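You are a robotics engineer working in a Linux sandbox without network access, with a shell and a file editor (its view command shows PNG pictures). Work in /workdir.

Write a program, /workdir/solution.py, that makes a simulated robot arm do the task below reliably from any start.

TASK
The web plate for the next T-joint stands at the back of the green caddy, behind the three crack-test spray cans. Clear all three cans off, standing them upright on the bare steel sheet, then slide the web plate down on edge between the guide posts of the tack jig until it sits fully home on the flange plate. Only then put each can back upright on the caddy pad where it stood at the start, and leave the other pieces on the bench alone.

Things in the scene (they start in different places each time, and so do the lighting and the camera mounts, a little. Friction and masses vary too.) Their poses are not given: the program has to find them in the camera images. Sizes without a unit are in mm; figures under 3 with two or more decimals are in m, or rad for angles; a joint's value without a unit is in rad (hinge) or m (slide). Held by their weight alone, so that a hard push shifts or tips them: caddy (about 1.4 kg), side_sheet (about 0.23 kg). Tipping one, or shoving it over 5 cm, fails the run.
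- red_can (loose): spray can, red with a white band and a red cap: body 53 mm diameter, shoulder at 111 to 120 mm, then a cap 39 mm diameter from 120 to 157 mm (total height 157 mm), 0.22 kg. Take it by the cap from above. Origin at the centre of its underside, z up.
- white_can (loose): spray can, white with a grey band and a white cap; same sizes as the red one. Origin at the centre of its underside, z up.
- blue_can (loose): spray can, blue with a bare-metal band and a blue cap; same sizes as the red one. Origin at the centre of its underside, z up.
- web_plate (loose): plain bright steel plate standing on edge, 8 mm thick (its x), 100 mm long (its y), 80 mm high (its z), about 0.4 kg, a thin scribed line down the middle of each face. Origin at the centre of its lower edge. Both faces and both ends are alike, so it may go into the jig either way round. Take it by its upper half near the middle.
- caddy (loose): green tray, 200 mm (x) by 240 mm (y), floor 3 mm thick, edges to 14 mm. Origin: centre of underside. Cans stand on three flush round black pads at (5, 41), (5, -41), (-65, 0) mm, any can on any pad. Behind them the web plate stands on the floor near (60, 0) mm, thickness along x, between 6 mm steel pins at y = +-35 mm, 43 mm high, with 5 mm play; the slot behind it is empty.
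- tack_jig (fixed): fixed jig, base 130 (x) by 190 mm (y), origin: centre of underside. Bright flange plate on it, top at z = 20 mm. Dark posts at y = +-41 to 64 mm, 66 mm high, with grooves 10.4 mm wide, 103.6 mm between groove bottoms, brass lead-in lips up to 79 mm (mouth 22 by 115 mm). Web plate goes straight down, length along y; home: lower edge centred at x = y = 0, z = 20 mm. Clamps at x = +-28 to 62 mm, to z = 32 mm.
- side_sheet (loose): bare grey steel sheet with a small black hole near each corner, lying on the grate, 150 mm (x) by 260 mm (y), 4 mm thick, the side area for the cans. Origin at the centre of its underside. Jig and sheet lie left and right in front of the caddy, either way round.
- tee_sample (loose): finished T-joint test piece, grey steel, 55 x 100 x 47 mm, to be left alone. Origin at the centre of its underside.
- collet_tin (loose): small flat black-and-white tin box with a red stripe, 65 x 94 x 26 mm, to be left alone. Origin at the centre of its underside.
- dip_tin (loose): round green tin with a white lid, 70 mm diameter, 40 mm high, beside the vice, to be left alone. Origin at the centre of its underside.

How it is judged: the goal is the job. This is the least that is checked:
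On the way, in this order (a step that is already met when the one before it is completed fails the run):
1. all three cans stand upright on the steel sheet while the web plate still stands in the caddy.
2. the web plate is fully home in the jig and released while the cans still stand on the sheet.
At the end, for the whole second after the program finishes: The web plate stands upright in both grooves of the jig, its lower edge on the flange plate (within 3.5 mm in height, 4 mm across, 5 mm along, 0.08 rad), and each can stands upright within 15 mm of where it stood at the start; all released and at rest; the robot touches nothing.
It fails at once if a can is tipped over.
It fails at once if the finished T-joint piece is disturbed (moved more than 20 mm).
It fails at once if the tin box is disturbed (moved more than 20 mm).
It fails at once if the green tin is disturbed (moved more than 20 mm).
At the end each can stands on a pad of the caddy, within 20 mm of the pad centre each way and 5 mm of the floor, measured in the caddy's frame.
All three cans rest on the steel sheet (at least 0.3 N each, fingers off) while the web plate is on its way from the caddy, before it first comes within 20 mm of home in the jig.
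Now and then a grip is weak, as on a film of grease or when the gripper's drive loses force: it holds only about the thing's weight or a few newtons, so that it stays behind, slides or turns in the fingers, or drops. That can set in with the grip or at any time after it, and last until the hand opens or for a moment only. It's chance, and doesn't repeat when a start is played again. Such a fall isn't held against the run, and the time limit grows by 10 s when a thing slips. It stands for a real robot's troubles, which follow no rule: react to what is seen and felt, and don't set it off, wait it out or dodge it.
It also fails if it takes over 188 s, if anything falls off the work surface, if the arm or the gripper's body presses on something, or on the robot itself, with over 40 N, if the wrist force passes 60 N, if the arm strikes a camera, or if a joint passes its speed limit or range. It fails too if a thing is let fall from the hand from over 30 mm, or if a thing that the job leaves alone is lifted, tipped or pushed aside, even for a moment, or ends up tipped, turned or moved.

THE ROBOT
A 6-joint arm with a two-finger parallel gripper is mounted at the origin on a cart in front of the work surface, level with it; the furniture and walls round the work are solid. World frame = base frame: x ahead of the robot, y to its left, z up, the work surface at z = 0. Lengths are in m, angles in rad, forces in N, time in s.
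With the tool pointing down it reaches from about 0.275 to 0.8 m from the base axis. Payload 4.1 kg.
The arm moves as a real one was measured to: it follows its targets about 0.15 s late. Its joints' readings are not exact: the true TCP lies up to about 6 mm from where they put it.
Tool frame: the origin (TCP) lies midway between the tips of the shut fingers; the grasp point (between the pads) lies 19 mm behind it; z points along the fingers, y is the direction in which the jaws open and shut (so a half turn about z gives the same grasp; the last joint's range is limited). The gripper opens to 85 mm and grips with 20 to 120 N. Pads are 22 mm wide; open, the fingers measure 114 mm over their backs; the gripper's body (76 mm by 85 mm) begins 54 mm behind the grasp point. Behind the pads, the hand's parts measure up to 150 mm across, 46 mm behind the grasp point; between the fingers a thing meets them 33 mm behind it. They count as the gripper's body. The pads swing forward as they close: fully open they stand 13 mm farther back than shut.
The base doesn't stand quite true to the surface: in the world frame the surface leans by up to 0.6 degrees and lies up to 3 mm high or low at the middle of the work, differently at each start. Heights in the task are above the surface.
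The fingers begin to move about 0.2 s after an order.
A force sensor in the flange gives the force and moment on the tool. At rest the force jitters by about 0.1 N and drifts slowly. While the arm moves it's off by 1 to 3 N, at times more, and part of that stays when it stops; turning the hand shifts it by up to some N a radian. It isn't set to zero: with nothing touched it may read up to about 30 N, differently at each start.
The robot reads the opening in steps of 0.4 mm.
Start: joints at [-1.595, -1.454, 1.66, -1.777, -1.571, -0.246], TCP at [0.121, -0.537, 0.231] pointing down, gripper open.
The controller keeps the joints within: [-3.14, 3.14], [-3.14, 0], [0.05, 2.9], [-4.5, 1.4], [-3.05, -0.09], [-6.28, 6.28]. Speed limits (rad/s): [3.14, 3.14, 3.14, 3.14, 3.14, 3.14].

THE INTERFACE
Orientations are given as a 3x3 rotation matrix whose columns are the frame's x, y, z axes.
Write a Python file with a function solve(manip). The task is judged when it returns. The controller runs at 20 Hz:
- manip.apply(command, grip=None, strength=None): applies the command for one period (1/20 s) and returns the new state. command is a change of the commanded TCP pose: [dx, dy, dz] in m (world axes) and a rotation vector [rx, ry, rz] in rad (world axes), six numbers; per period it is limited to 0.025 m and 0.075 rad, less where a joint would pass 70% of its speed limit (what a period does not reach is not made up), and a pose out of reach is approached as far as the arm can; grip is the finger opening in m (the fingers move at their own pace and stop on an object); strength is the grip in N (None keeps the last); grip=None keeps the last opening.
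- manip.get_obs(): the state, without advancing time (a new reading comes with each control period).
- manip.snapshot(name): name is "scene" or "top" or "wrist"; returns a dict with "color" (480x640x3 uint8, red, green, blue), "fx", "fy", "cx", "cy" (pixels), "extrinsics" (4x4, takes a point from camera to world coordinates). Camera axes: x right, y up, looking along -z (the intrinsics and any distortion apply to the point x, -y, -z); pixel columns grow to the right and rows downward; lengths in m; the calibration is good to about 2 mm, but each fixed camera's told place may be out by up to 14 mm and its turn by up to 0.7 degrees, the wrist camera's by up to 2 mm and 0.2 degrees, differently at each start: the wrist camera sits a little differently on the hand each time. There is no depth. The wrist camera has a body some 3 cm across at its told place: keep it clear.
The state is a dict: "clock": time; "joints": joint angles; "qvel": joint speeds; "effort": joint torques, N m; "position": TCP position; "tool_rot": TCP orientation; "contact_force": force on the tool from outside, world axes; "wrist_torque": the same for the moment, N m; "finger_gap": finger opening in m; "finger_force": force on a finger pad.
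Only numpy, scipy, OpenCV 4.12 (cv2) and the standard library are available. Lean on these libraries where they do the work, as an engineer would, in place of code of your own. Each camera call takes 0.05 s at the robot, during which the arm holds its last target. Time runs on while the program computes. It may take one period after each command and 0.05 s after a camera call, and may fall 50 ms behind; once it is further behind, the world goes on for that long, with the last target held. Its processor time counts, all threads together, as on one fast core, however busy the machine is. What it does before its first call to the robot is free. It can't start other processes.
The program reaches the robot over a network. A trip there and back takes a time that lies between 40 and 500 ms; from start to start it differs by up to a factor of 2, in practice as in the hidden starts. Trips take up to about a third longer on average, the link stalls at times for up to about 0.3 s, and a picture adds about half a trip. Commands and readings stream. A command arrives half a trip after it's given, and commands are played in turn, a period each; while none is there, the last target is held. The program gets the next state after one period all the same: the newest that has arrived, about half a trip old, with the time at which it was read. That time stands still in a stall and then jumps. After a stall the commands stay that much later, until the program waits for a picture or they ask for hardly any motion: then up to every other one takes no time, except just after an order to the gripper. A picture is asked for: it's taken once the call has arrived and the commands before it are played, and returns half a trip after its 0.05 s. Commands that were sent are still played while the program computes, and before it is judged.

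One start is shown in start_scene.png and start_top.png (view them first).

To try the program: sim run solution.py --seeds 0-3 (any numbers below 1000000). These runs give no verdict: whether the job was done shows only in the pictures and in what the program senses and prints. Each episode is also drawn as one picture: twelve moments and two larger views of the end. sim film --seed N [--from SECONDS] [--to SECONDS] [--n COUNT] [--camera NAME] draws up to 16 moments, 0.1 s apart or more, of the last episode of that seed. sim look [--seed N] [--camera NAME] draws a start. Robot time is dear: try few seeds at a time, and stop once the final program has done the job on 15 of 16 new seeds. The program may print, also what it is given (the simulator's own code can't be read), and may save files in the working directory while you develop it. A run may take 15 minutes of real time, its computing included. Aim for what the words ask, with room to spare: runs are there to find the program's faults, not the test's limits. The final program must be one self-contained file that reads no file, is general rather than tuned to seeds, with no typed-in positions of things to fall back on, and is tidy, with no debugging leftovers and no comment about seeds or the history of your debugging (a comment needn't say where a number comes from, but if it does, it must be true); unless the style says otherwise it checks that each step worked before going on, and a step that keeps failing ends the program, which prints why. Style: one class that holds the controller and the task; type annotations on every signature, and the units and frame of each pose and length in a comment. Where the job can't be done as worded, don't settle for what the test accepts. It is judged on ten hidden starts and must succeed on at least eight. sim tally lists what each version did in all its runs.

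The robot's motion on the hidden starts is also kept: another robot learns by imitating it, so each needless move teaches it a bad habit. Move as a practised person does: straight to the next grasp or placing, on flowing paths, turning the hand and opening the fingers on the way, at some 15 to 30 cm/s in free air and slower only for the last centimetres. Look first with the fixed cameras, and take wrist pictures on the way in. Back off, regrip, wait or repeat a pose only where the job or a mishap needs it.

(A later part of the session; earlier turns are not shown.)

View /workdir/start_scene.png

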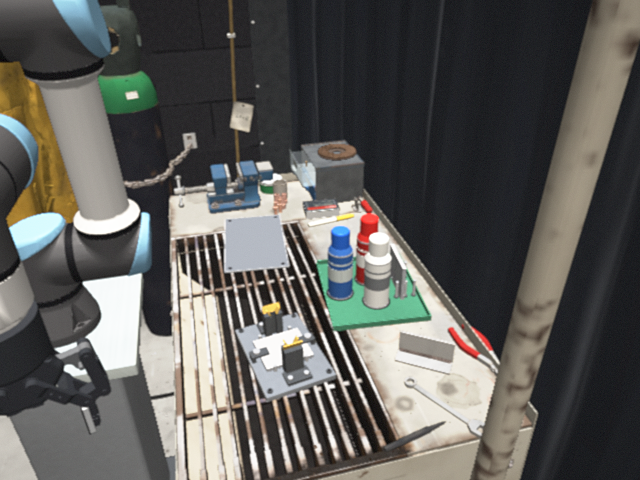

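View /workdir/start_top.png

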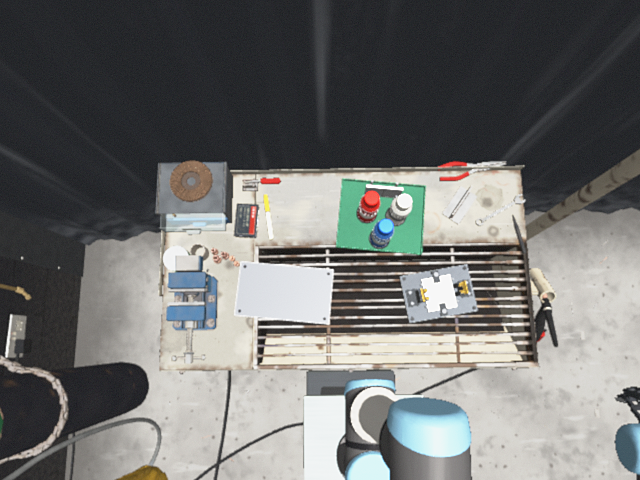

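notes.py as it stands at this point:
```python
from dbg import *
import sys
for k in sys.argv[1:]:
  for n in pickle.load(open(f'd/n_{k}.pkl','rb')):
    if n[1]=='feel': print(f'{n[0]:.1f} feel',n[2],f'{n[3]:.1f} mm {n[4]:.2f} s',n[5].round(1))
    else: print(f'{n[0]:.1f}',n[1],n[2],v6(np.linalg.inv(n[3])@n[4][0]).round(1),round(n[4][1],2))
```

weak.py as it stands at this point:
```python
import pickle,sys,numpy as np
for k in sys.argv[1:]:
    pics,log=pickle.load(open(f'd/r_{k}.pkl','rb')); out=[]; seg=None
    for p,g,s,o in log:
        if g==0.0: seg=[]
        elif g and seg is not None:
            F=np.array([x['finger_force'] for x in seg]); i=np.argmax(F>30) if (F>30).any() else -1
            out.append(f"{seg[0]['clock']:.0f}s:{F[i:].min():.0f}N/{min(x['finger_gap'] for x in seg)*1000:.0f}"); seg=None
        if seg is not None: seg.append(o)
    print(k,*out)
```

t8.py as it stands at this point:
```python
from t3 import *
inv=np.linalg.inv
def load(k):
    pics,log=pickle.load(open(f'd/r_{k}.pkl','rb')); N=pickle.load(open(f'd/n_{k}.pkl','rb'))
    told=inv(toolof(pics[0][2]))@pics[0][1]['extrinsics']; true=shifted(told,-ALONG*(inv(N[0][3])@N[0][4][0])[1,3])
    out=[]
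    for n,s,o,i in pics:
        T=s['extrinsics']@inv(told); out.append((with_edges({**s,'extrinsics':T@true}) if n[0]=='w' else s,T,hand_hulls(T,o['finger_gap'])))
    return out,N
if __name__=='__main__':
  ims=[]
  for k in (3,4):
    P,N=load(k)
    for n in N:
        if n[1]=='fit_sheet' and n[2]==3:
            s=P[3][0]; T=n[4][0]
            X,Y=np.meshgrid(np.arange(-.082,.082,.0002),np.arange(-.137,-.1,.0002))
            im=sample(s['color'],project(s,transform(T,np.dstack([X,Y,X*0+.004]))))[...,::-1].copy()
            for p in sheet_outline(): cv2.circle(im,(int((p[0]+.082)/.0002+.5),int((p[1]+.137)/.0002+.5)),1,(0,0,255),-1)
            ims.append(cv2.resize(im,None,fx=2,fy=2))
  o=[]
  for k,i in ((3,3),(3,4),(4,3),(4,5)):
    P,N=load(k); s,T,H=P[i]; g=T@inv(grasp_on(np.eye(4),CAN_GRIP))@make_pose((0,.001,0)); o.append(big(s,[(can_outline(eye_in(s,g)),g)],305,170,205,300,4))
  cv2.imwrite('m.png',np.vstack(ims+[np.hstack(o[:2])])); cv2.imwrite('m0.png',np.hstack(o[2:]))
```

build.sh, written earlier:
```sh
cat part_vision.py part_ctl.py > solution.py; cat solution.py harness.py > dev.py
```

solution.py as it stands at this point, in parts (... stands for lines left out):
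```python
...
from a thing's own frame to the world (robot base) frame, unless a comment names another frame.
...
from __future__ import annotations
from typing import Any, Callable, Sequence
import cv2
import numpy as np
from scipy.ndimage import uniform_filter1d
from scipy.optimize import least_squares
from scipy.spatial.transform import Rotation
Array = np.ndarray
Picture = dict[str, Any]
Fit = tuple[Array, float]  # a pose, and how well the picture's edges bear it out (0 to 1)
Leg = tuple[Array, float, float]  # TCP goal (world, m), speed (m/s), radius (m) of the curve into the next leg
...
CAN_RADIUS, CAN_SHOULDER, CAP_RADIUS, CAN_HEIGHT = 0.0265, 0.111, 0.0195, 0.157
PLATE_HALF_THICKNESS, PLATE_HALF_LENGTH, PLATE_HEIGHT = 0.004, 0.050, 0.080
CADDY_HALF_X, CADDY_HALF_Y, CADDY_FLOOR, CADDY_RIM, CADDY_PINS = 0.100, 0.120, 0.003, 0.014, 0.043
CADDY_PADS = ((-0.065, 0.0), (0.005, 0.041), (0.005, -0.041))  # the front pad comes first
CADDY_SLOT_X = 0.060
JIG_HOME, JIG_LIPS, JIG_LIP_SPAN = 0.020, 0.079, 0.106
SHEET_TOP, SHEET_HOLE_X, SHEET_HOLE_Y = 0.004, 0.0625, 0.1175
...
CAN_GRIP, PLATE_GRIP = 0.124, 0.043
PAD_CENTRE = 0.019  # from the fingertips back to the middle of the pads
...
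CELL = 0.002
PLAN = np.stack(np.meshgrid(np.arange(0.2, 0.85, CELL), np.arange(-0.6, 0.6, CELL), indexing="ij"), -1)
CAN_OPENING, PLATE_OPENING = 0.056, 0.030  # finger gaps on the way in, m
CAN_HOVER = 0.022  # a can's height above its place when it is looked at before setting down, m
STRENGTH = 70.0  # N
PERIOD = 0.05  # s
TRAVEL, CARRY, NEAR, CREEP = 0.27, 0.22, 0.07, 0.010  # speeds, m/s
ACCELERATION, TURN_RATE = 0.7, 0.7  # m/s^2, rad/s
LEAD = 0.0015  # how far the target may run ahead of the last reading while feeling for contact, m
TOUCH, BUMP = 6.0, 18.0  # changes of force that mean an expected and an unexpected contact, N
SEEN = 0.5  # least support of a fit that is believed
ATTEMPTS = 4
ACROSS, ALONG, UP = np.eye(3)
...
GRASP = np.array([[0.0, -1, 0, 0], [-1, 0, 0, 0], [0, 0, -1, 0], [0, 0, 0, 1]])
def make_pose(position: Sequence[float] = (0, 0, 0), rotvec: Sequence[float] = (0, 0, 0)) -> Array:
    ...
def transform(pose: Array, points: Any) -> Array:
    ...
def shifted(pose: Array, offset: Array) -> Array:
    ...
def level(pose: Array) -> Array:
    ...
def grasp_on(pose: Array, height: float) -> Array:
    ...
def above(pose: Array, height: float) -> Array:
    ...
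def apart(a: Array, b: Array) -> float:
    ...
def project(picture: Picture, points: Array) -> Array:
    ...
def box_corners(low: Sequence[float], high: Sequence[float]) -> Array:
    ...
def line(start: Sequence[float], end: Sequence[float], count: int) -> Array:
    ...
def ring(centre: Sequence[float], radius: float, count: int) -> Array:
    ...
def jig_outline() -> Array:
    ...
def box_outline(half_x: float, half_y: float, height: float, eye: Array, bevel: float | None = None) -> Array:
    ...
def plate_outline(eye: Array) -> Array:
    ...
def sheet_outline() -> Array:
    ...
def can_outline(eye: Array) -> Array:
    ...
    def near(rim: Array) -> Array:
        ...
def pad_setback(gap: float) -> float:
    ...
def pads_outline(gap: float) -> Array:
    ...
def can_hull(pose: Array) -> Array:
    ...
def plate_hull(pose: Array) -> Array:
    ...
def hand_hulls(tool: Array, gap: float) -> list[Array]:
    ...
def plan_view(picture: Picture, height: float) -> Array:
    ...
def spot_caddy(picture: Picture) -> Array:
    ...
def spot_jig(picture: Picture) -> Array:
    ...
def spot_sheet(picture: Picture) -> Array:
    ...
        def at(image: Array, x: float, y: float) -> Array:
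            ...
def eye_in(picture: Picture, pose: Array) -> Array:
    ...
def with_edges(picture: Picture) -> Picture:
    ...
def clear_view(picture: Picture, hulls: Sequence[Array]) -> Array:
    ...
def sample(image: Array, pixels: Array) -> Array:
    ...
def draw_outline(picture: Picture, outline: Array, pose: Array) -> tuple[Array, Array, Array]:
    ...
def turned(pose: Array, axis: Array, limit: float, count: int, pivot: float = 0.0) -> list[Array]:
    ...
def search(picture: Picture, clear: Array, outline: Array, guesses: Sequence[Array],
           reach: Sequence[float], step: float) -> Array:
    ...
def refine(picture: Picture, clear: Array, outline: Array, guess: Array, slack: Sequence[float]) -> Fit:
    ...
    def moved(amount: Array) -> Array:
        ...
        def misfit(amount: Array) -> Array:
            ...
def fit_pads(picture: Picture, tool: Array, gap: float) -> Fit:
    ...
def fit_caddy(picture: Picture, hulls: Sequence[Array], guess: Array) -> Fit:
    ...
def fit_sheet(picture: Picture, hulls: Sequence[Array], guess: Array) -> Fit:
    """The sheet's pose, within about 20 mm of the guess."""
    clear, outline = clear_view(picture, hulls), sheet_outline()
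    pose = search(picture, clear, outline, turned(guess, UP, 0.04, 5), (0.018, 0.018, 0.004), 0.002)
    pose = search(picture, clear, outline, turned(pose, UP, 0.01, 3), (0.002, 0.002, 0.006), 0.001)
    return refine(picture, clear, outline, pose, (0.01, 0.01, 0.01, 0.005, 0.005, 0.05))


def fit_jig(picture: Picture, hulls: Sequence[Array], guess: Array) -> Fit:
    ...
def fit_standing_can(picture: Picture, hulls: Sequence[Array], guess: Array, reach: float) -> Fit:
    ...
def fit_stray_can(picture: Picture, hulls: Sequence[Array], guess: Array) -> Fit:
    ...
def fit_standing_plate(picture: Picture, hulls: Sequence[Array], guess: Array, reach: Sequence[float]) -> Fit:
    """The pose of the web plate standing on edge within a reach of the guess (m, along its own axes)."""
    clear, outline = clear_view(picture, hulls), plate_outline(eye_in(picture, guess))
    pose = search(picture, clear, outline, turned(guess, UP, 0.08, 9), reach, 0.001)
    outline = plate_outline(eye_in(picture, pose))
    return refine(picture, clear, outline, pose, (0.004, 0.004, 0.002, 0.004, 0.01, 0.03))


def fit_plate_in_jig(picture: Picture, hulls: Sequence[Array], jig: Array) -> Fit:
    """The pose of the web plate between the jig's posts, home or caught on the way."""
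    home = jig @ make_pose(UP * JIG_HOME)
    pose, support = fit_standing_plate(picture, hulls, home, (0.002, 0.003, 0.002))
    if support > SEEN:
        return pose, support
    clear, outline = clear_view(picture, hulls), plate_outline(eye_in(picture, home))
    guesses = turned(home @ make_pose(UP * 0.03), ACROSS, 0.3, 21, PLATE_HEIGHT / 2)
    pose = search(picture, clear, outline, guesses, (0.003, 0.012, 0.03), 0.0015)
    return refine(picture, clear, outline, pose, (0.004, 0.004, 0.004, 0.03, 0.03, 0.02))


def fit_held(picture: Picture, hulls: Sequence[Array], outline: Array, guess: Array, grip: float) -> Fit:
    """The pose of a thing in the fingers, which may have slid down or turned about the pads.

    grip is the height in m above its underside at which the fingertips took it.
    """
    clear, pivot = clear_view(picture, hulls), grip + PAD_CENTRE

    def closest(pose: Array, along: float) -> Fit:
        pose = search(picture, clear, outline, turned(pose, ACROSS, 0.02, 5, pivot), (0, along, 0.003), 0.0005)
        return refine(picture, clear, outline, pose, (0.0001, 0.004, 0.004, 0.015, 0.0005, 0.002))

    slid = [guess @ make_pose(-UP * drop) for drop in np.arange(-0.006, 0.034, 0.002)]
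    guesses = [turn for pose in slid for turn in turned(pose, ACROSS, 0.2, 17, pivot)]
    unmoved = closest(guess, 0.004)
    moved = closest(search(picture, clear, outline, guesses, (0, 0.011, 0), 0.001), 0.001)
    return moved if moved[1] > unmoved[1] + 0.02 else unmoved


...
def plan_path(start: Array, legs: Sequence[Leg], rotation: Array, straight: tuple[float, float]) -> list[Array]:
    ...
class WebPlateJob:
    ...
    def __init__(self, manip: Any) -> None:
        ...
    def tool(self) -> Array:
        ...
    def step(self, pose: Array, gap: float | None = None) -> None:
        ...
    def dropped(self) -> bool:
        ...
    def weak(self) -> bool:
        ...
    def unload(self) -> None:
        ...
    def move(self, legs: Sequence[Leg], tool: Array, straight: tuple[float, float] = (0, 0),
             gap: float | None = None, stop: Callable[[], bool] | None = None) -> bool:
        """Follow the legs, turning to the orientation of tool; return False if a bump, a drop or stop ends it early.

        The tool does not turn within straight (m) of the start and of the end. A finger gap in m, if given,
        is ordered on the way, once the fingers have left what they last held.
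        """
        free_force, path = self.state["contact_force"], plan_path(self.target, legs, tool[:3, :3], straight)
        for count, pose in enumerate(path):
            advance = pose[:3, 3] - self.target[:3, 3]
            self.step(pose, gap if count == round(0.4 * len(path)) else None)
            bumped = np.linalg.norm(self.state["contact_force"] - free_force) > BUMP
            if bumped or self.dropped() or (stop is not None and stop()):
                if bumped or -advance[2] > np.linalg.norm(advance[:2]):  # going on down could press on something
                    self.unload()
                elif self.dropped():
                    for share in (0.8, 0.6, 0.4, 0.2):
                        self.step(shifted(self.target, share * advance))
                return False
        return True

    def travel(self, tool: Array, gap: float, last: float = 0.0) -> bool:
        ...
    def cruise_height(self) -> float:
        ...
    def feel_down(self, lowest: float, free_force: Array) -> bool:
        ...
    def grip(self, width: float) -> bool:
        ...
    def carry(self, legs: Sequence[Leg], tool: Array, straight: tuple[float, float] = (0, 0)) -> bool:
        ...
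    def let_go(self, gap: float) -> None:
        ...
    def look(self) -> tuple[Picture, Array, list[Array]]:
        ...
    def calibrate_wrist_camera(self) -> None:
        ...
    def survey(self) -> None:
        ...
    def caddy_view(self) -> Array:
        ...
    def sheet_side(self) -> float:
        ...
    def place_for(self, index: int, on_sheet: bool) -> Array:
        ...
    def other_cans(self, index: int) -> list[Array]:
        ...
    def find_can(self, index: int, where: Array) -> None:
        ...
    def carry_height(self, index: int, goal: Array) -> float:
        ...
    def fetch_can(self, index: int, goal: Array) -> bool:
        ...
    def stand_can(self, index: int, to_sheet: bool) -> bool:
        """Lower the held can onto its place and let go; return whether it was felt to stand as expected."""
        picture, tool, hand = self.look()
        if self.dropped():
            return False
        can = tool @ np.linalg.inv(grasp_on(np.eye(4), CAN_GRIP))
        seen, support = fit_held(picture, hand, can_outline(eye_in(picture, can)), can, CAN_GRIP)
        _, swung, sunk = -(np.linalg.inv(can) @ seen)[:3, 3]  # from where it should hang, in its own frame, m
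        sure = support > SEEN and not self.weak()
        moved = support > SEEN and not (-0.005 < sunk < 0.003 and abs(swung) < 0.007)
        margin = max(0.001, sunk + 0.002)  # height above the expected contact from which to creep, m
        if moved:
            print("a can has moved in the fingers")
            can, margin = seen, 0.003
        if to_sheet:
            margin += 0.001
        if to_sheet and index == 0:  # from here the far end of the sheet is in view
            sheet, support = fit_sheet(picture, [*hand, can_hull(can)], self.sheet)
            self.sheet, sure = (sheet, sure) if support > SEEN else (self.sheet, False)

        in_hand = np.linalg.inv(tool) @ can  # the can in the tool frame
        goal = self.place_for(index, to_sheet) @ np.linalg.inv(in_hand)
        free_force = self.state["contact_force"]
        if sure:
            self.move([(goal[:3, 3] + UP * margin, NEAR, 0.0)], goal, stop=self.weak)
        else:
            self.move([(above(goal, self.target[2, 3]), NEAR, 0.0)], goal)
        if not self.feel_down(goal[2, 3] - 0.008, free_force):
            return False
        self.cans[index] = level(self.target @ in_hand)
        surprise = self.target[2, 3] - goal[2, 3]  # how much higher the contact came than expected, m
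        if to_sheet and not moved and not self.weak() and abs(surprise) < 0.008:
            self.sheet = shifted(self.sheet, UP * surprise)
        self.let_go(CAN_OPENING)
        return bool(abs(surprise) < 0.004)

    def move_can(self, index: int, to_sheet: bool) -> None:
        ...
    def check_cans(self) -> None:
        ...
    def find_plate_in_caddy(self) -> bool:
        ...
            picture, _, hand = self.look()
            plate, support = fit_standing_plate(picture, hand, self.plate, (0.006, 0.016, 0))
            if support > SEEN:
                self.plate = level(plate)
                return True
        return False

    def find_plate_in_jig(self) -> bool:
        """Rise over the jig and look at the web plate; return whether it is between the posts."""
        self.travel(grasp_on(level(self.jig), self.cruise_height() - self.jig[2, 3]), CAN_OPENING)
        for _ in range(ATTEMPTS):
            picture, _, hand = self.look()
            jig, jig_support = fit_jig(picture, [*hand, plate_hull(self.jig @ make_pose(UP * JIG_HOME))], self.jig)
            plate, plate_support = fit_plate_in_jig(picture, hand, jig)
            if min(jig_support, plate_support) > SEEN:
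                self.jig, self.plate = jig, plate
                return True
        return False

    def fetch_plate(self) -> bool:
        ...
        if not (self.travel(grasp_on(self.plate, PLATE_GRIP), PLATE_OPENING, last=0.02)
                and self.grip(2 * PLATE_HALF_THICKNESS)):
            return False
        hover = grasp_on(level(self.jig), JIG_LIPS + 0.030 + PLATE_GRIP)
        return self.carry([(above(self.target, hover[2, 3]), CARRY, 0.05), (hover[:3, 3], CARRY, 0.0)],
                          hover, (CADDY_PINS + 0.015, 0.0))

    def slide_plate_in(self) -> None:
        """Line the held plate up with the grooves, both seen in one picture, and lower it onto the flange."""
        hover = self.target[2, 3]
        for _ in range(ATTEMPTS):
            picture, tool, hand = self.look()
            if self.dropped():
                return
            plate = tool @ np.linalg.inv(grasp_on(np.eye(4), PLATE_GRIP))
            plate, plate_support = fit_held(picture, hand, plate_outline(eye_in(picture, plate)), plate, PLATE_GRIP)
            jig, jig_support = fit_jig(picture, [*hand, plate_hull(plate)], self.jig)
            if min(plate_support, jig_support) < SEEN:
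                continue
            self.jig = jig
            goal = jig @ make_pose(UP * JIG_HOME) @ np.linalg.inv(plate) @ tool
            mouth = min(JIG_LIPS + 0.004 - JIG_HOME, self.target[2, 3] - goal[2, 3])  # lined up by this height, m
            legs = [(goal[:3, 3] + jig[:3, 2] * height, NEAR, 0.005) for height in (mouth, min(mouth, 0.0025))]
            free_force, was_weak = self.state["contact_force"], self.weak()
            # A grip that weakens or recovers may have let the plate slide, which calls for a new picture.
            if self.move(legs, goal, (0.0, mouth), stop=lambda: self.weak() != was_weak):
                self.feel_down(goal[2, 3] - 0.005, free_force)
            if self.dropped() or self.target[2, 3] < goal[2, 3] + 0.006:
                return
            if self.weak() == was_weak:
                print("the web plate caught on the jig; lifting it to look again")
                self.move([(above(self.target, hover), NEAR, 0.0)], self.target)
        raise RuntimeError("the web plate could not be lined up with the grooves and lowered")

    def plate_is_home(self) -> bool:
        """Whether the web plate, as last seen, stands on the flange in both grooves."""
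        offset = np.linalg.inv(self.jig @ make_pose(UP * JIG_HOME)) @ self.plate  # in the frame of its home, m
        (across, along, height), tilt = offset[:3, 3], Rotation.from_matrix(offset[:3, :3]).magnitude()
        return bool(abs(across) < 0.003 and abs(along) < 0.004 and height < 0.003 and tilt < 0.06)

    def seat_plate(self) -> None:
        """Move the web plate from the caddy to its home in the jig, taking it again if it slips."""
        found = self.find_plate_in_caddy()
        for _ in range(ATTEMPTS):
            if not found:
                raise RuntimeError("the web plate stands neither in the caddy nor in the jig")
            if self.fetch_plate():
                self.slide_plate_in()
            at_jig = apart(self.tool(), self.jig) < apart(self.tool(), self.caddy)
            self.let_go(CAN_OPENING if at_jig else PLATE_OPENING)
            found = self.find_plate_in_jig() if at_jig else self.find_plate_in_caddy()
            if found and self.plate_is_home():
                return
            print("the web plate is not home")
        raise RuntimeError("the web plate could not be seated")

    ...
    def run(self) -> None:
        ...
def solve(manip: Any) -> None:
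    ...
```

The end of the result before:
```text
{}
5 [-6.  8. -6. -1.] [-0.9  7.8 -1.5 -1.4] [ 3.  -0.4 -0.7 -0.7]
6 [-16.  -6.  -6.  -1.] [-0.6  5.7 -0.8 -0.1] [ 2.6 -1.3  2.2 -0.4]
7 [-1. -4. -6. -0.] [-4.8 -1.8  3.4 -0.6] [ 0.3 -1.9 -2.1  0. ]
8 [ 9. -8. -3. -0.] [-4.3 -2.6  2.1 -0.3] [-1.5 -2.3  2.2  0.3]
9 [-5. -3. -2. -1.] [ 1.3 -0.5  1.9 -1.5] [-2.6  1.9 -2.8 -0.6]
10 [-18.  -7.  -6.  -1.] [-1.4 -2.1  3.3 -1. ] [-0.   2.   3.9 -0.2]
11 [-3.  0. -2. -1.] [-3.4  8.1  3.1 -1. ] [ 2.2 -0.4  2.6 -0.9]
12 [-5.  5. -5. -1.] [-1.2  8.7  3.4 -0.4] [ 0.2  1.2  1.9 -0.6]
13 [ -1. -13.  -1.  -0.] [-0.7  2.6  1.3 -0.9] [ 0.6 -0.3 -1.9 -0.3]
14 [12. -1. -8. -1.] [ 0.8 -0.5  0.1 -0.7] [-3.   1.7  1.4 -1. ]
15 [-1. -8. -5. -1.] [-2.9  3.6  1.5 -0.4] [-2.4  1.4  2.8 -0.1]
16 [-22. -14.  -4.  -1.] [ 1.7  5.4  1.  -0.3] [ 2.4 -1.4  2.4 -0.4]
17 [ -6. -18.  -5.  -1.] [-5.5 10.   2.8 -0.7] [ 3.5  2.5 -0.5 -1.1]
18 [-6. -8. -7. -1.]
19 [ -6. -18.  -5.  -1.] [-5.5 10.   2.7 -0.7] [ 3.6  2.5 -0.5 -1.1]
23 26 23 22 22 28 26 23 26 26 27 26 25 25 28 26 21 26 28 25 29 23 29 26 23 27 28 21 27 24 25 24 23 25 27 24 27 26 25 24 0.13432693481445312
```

```bash
cd /workdir; sed -i 's/(0.018, 0.018, 0.004), 0.002)/(0.018, 0.024, 0.004), 0.002)/' part_vision.py; sh build.sh; sim run solution.py --seeds 100-107
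```

```text
seed 100: ran (64.81 s, 1.77 s of it while the program computed)
  peaks (forces smoothed over 0.04 s; joint_speed as a share of its limit): {'wrist_N': 19.45, 'joint_speed': 0.26}
  printed:
    done: the web plate is home and the cans are back on their pads
seed 101: ran (62.38 s, 1.72 s of it while the program computed)
  peaks (forces smoothed over 0.04 s; joint_speed as a share of its limit): {'wrist_N': 20.04, 'joint_speed': 0.24}
  printed:
    done: the web plate is home and the cans are back on their pads
seed 102: ran (85.88 s, 2.84 s of it while the program computed)
  peaks (forces smoothed over 0.04 s; joint_speed as a share of its limit): {'wrist_N': 20.45, 'joint_speed': 0.26}
  printed:
    the web plate is not home
    the web plate is not home
    the web plate is not home
    done: the web plate is home and the cans are back on their pads
seed 103: ran (60.67 s, 1.93 s of it while the program computed)
  peaks (forces smoothed over 0.04 s; joint_speed as a share of its limit): {'wrist_N': 16.53, 'joint_speed': 0.28}
  printed:
    done: the web plate is home and the cans are back on their pads
seed 104: ran (64.74 s, 1.79 s of it while the program computed)
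  peaks (forces smoothed over 0.04 s; joint_speed as a share of its limit): {'wrist_N': 19.0, 'joint_speed': 0.3}
  printed:
    done: the web plate is home and the cans are back on their pads
seed 105: ran (65.33 s, 1.85 s of it while the program computed)
  peaks (forces smoothed over 0.04 s; joint_speed as a share of its limit): {'wrist_N': 16.36, 'joint_speed': 0.24}
  printed:
    done: the web plate is home and the cans are back on their pads
seed 106: ran (61.32 s, 1.79 s of it while the program computed)
  peaks (forces smoothed over 0.04 s; joint_speed as a share of its limit): {'wrist_N': 17.12, 'joint_speed': 0.28}
  printed:
    done: the web plate is home and the cans are back on their pads
seed 107: ran (63.71 s, 1.78 s of it while the program computed)
  peaks (forces smoothed over 0.04 s; joint_speed as a share of its limit): {'wrist_N': 19.45, 'joint_speed': 0.25}
  printed:
    the web plate is not home
    done: the web plate is home and the cans are back on their pads
seed 100 drawn, picture: /workdir/pics/film_31_100.png
seed 101 drawn, picture: /workdir/pics/film_31_101.png
seed 102 drawn, picture: /workdir/pics/film_31_102.png
seed 103 drawn, picture: /workdir/pics/film_31_103.png
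seed 104 drawn, picture: /workdir/pics/film_31_104.png
seed 105 drawn, picture: /workdir/pics/film_31_105.png
seed 106 drawn, picture: /workdir/pics/film_31_106.png
seed 107 drawn, picture: /workdir/pics/film_31_107.png
8 run
```

```bash
cd /workdir; sim film --seed 102 --from 27 --to 62 --n 16 --camera wrist; sim film --seed 107 --from 27 --to 42 --n 16 --camera wrist; sim run dev.py --seeds 102-102; python3 notes.py 20 | sed -n 12,50p; python3 weak.py 20
```

```text
picture: /workdir/pics/part_2_102.png
picture: /workdir/pics/part_3_107.png
seed 102: ran (62.14 s, 1.95 s of it while the program computed)
  peaks (forces smoothed over 0.04 s; joint_speed as a share of its limit): {'wrist_N': 20.29, 'joint_speed': 0.24}
  printed:
    the web plate is not home
    the web plate is not home
    the web plate is not home
    the web plate is not home
    stopped: the web plate could not be seated
    log 20 snap 0.29 min support 0.77 touch -0.1 -1.3 -0.2 -0.6 -1.5 -1.4 -1.5
seed 102 drawn, picture: /workdir/pics/film_32_102.png
1 run
26.0 feel True -0.2 mm 1.00 s [-2.4 -0.3 12.3]
29.0 fit_standing_plate 6 [ 2.3  1.5 -1.8  0.1  0.4  0.1] 0.9
33.6 fit_held 7 [-0.   0.5  2.8  0.2 -0.   0. ] 0.8
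33.7 fit_jig 7 [-0.3  4.2 -0.6  0.6  0.6 -1.2] 0.95
36.4 feel True -0.6 mm 1.14 s [-0.7  1.3 12.7]
38.2 fit_jig 8 [-0.4  0.2  0.   0.1  0.1 -0. ] 0.9
38.2 fit_standing_plate 8 [-1.1 -0.4  4.  -0.   0.3  0. ] 0.77
38.2 fit_plate_in_jig 8 [-1.1 -0.4 24.  -0.   0.3  0. ] 0.77
41.2 fit_held 9 [-0.   0.3 -5.7  0.1 -0.   0. ] 0.8
41.3 fit_jig 9 [ 0.4 -0.1 -0.1 -0.1  0.1  0. ] 0.95
44.0 feel True -1.5 mm 1.30 s [-0.8  1.5 13.5]
45.8 fit_jig 10 [-0.4  0.1  0.1  0.  -0.1  0. ] 0.89
45.8 fit_standing_plate 10 [-1.  -0.4  4.5 -0.   0.   0. ] 0.78
45.8 fit_plate_in_jig 10 [-1.  -0.4 24.5 -0.   0.   0. ] 0.78
48.8 fit_held 11 [-0.   0.3 -6.2  0.1 -0.   0. ] 0.81
48.8 fit_jig 11 [ 0.4 -0.1 -0.1 -0.   0.   0. ] 0.95
51.5 feel True -1.4 mm 1.25 s [-1.8  1.9 12.9]
53.2 fit_jig 12 [-0.4  0.1  0.1  0.1 -0.1 -0. ] 0.9
53.2 fit_standing_plate 12 [-1.  -0.5  3.8 -0.   0.4  0. ] 0.78
53.2 fit_plate_in_jig 12 [-1.  -0.5 23.8 -0.   0.4  0. ] 0.78
56.2 fit_held 13 [-0.   0.3 -5.5  0.1 -0.   0. ] 0.8
56.2 fit_jig 13 [ 0.4 -0.1 -0.1 -0.1  0.1  0. ] 0.95
59.0 feel True -1.5 mm 1.35 s [-1.6  2.3 13. ]
60.8 fit_jig 14 [-0.4  0.1  0.1  0.1 -0.  -0. ] 0.89
60.8 fit_standing_plate 14 [-0.9 -0.4  4.1  0.   0.6  0.1] 0.78
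60.8 fit_plate_in_jig 14 [-0.9 -0.4 24.1  0.   0.6  0.1] 0.78
20 6s:70N/38 14s:43N/38 21s:43N/38 30s:68N/7 39s:69N/7 47s:69N/7 54s:69N/7
```

```bash
cd /workdir; cat > t17.py <<'E'
from t8 import *
ims=[]
for k in (20,7,17,5):
    P,N=load(k); n=[n for n in N if n[1]=='fit_plate_in_jig'][0]; s=P[n[2]][0]; h=n[3]@make_pose((-.001,0,.02)); print(v6(inv(n[3])@n[4][0]))
    ims.append(big(s,[(plate_outline(eye_in(s,h)),h)],330,105,80,270,5))
    if k==20: ims.append(big(s,[(plate_outline(eye_in(s,h)),n[4][0])],330,105,80,270,5))
sheet(ims,5)
E
python3 t17.py
```

View /workdir/m.png

View /workdir/pics/part_3_107.png

```text
[-1.12 -0.45 23.96 -0.05  0.33  0.05]
[-1.08 -0.24 20.13 -0.03  0.14 -0.17]
[-0.77  0.4  18.22  0.17 -0.01  0.08]
[-1.13  0.16 18.97  0.16  0.18  0.06]
```

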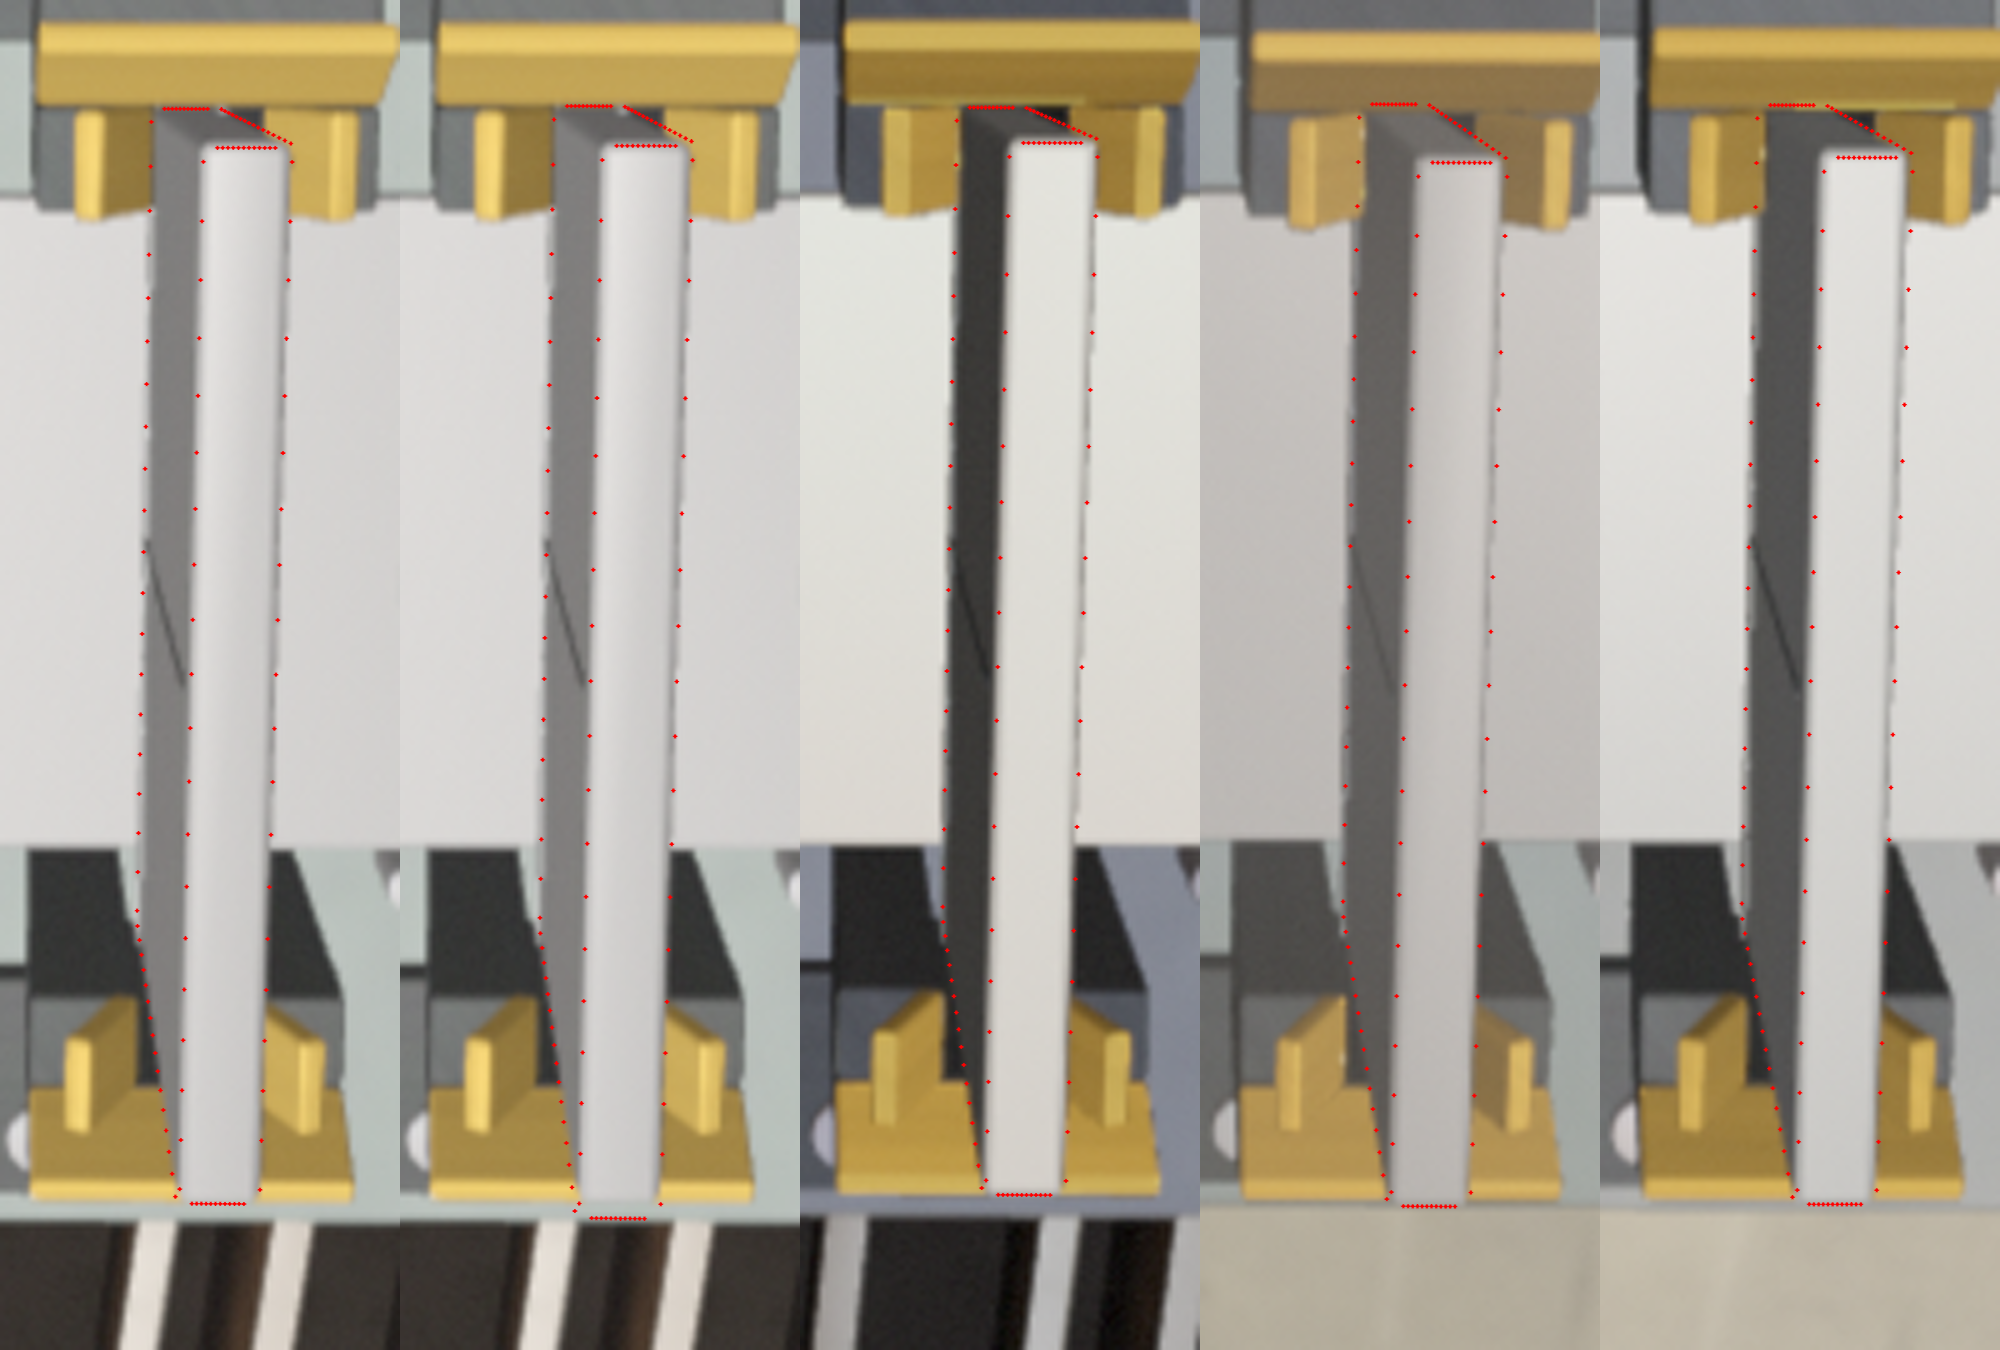

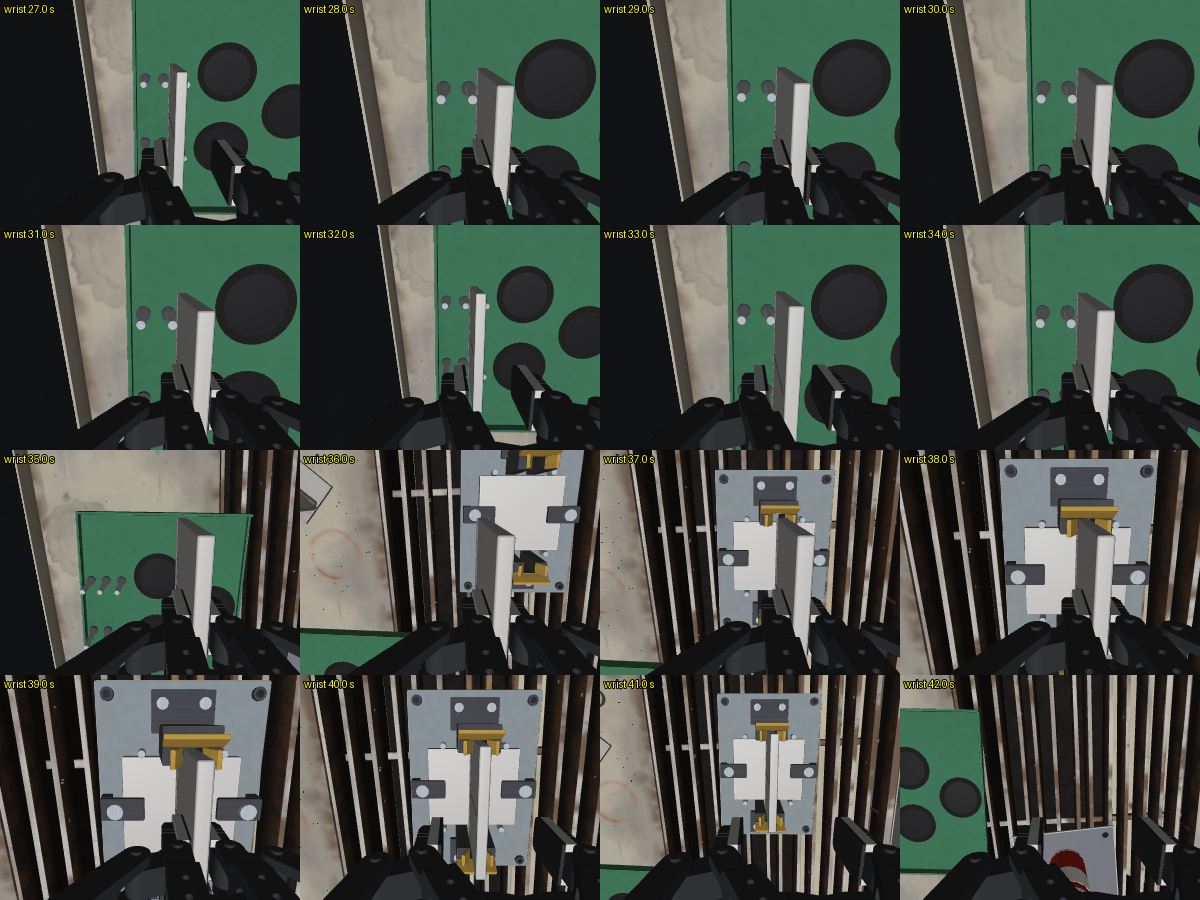

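```bash
cd /workdir; python3 - <<'E'
s=open('part_vision.py').read()
def cut(a,b,new):
    global s
    i=s.index(a); j=s.index(b,i) if b else len(s); s=s[:i]+new+s[j:]
cut("def fit_plate_in_jig","def fit_held(",'''def fit_plate_in_jig(picture: Picture, hulls: Sequence[Array], jig: Array, felt_home: bool) -> Fit:
    """The pose of the web plate between the jig's posts; unless it was felt home, it may be caught on the way."""
    home = jig @ make_pose(UP * JIG_HOME)
    low = fit_standing_plate(picture, hulls, home, (0.002, 0.003, 0.002))
    if felt_home and low[1] > SEEN:
        return low
    clear, outline = clear_view(picture, hulls), plate_outline(eye_in(picture, home))
    guesses = turned(home @ make_pose(UP * 0.03), ACROSS, 0.24, 17, PLATE_HEIGHT / 2)
    pose = search(picture, clear, outline, guesses, (0.003, 0.012, 0.03), 0.0015)
    high = refine(picture, clear, outline, pose, (0.004, 0.004, 0.004, 0.03, 0.03, 0.02))
    return high if high[1] > low[1] + 0.05 else low


''')
open('part_vision.py','w').write(s)
s=open('part_ctl.py').read()
def rep(a,b):
    global s
    assert a in s,a; s=s.replace(a,b)
rep("def find_plate_in_jig(self) ->","def find_plate_in_jig(self, felt_home: bool) ->")
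rep("fit_plate_in_jig(picture, hand, jig)","fit_plate_in_jig(picture, hand, jig, felt_home)")
rep('''    def slide_plate_in(self) -> None:
        """Line the held plate up with the grooves, both seen in one picture, and lower it onto the flange."""''','''    def slide_plate_in(self) -> bool:
        """Line the held plate up with the grooves and lower it; return whether it was felt to meet the flange."""''')
rep('''            if self.dropped():
                return
            plate = tool''','''            if self.dropped():
                return False
            plate = tool''')
rep('''            if self.move(legs, goal, (0.0, mouth), stop=lambda: self.weak() != was_weak):
                self.feel_down(goal[2, 3] - 0.005, free_force)
            if self.dropped() or self.target[2, 3] < goal[2, 3] + 0.006:
                return
''','''            touched = (self.move(legs, goal, (0.0, mouth), stop=lambda: self.weak() != was_weak)
                       and self.feel_down(goal[2, 3] - 0.005, free_force))
            if self.dropped() or self.target[2, 3] < goal[2, 3] + 0.0035:
                return touched
''')
rep('''        """Whether the web plate, as last seen, stands on the flange in both grooves."""''','''        """Whether the web plate, as last seen, stands on the flange in both grooves.

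        Height shows poorly from above, but an upright plate deep in the grooves has nothing else to rest on.
        """''')
rep("height < 0.003 and tilt < 0.06","height < 0.010 and tilt < 0.05")
rep('''            if self.fetch_plate():
                self.slide_plate_in()
''','''            felt_home = self.fetch_plate() and self.slide_plate_in()
''')
rep("self.find_plate_in_jig() if","self.find_plate_in_jig(felt_home) if")
rep('print("the web plate is not home")','print("the web plate is not home" if at_jig else "the web plate did not come away from the caddy")')
open('part_ctl.py','w').write(s)
E
sh build.sh; awk 'length>120' solution.py; cat > t18.py <<'E'
from t8 import *
for k in list(range(5,18))+[19,20]:
    P,N=load(k); n=[n for n in N if n[1]=='fit_plate_in_jig'][0]; s,T,H=P[n[2]]; out=[]
    for d in (make_pose(),make_pose((0,0,.02),(.1,0,0)),make_pose((0,0,.045))):
        j=n[3]@inv(d); f=fit_plate_in_jig(s,H,j,False); e=v6(inv(j@make_pose(UP*.02))@f[0]); out.append(f'z{e[2]:5.1f} tilt{e[3]:5.1f} s{f[1]:.2f} |')
    print(k,*out)
E
python3 t18.py
```

```text
5 z  4.8 tilt  3.2 s0.88 | z 19.1 tilt  6.5 s0.82 | z 49.8 tilt  3.2 s0.88 |
6 z -0.9 tilt  0.2 s0.82 | z 19.2 tilt  6.4 s0.83 | z 44.2 tilt  0.6 s0.83 |
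7 z  0.1 tilt -0.0 s0.81 | z 18.2 tilt  7.7 s0.80 | z 45.1 tilt -0.1 s0.81 |
8 z 17.2 tilt  1.9 s0.85 | z 27.0 tilt  8.8 s0.84 | z  2.5 tilt  0.1 s0.74 |
9 z 15.5 tilt  1.0 s0.88 | z 19.6 tilt  5.9 s0.82 | z 45.1 tilt  0.1 s0.82 |
10 z -0.3 tilt  0.1 s0.82 | z 19.9 tilt  6.1 s0.81 | z 45.0 tilt  0.3 s0.81 |
11 z -1.4 tilt  0.2 s0.82 | z 24.2 tilt  8.9 s0.86 | z 44.1 tilt  0.7 s0.83 |
12 z  4.6 tilt  3.6 s0.88 | z 18.4 tilt  6.6 s0.82 | z 49.6 tilt  3.6 s0.88 |
13 z -1.4 tilt  0.2 s0.80 | z 18.9 tilt  6.8 s0.81 | z 49.8 tilt  3.7 s0.83 |
14 z -0.6 tilt  0.1 s0.82 | z 19.4 tilt  6.1 s0.81 | z 44.6 tilt  0.3 s0.81 |
15 z 14.3 tilt  1.9 s0.89 | z 24.0 tilt  8.7 s0.81 | z 59.5 tilt  1.9 s0.89 |
16 z 13.5 tilt  2.2 s0.88 | z 16.7 tilt  9.8 s0.80 | z 58.5 tilt  2.2 s0.88 |
17 z 14.3 tilt  2.6 s0.84 | z 18.2 tilt  6.5 s0.78 | z 43.2 tilt  0.8 s0.78 |
19 z -0.8 tilt  0.1 s0.78 | z 19.3 tilt  6.0 s0.78 | z 44.0 tilt  0.2 s0.78 |
20 z 10.0 tilt  2.3 s0.85 | z 21.9 tilt  8.8 s0.82 | z 46.6 tilt  3.0 s0.83 |
```

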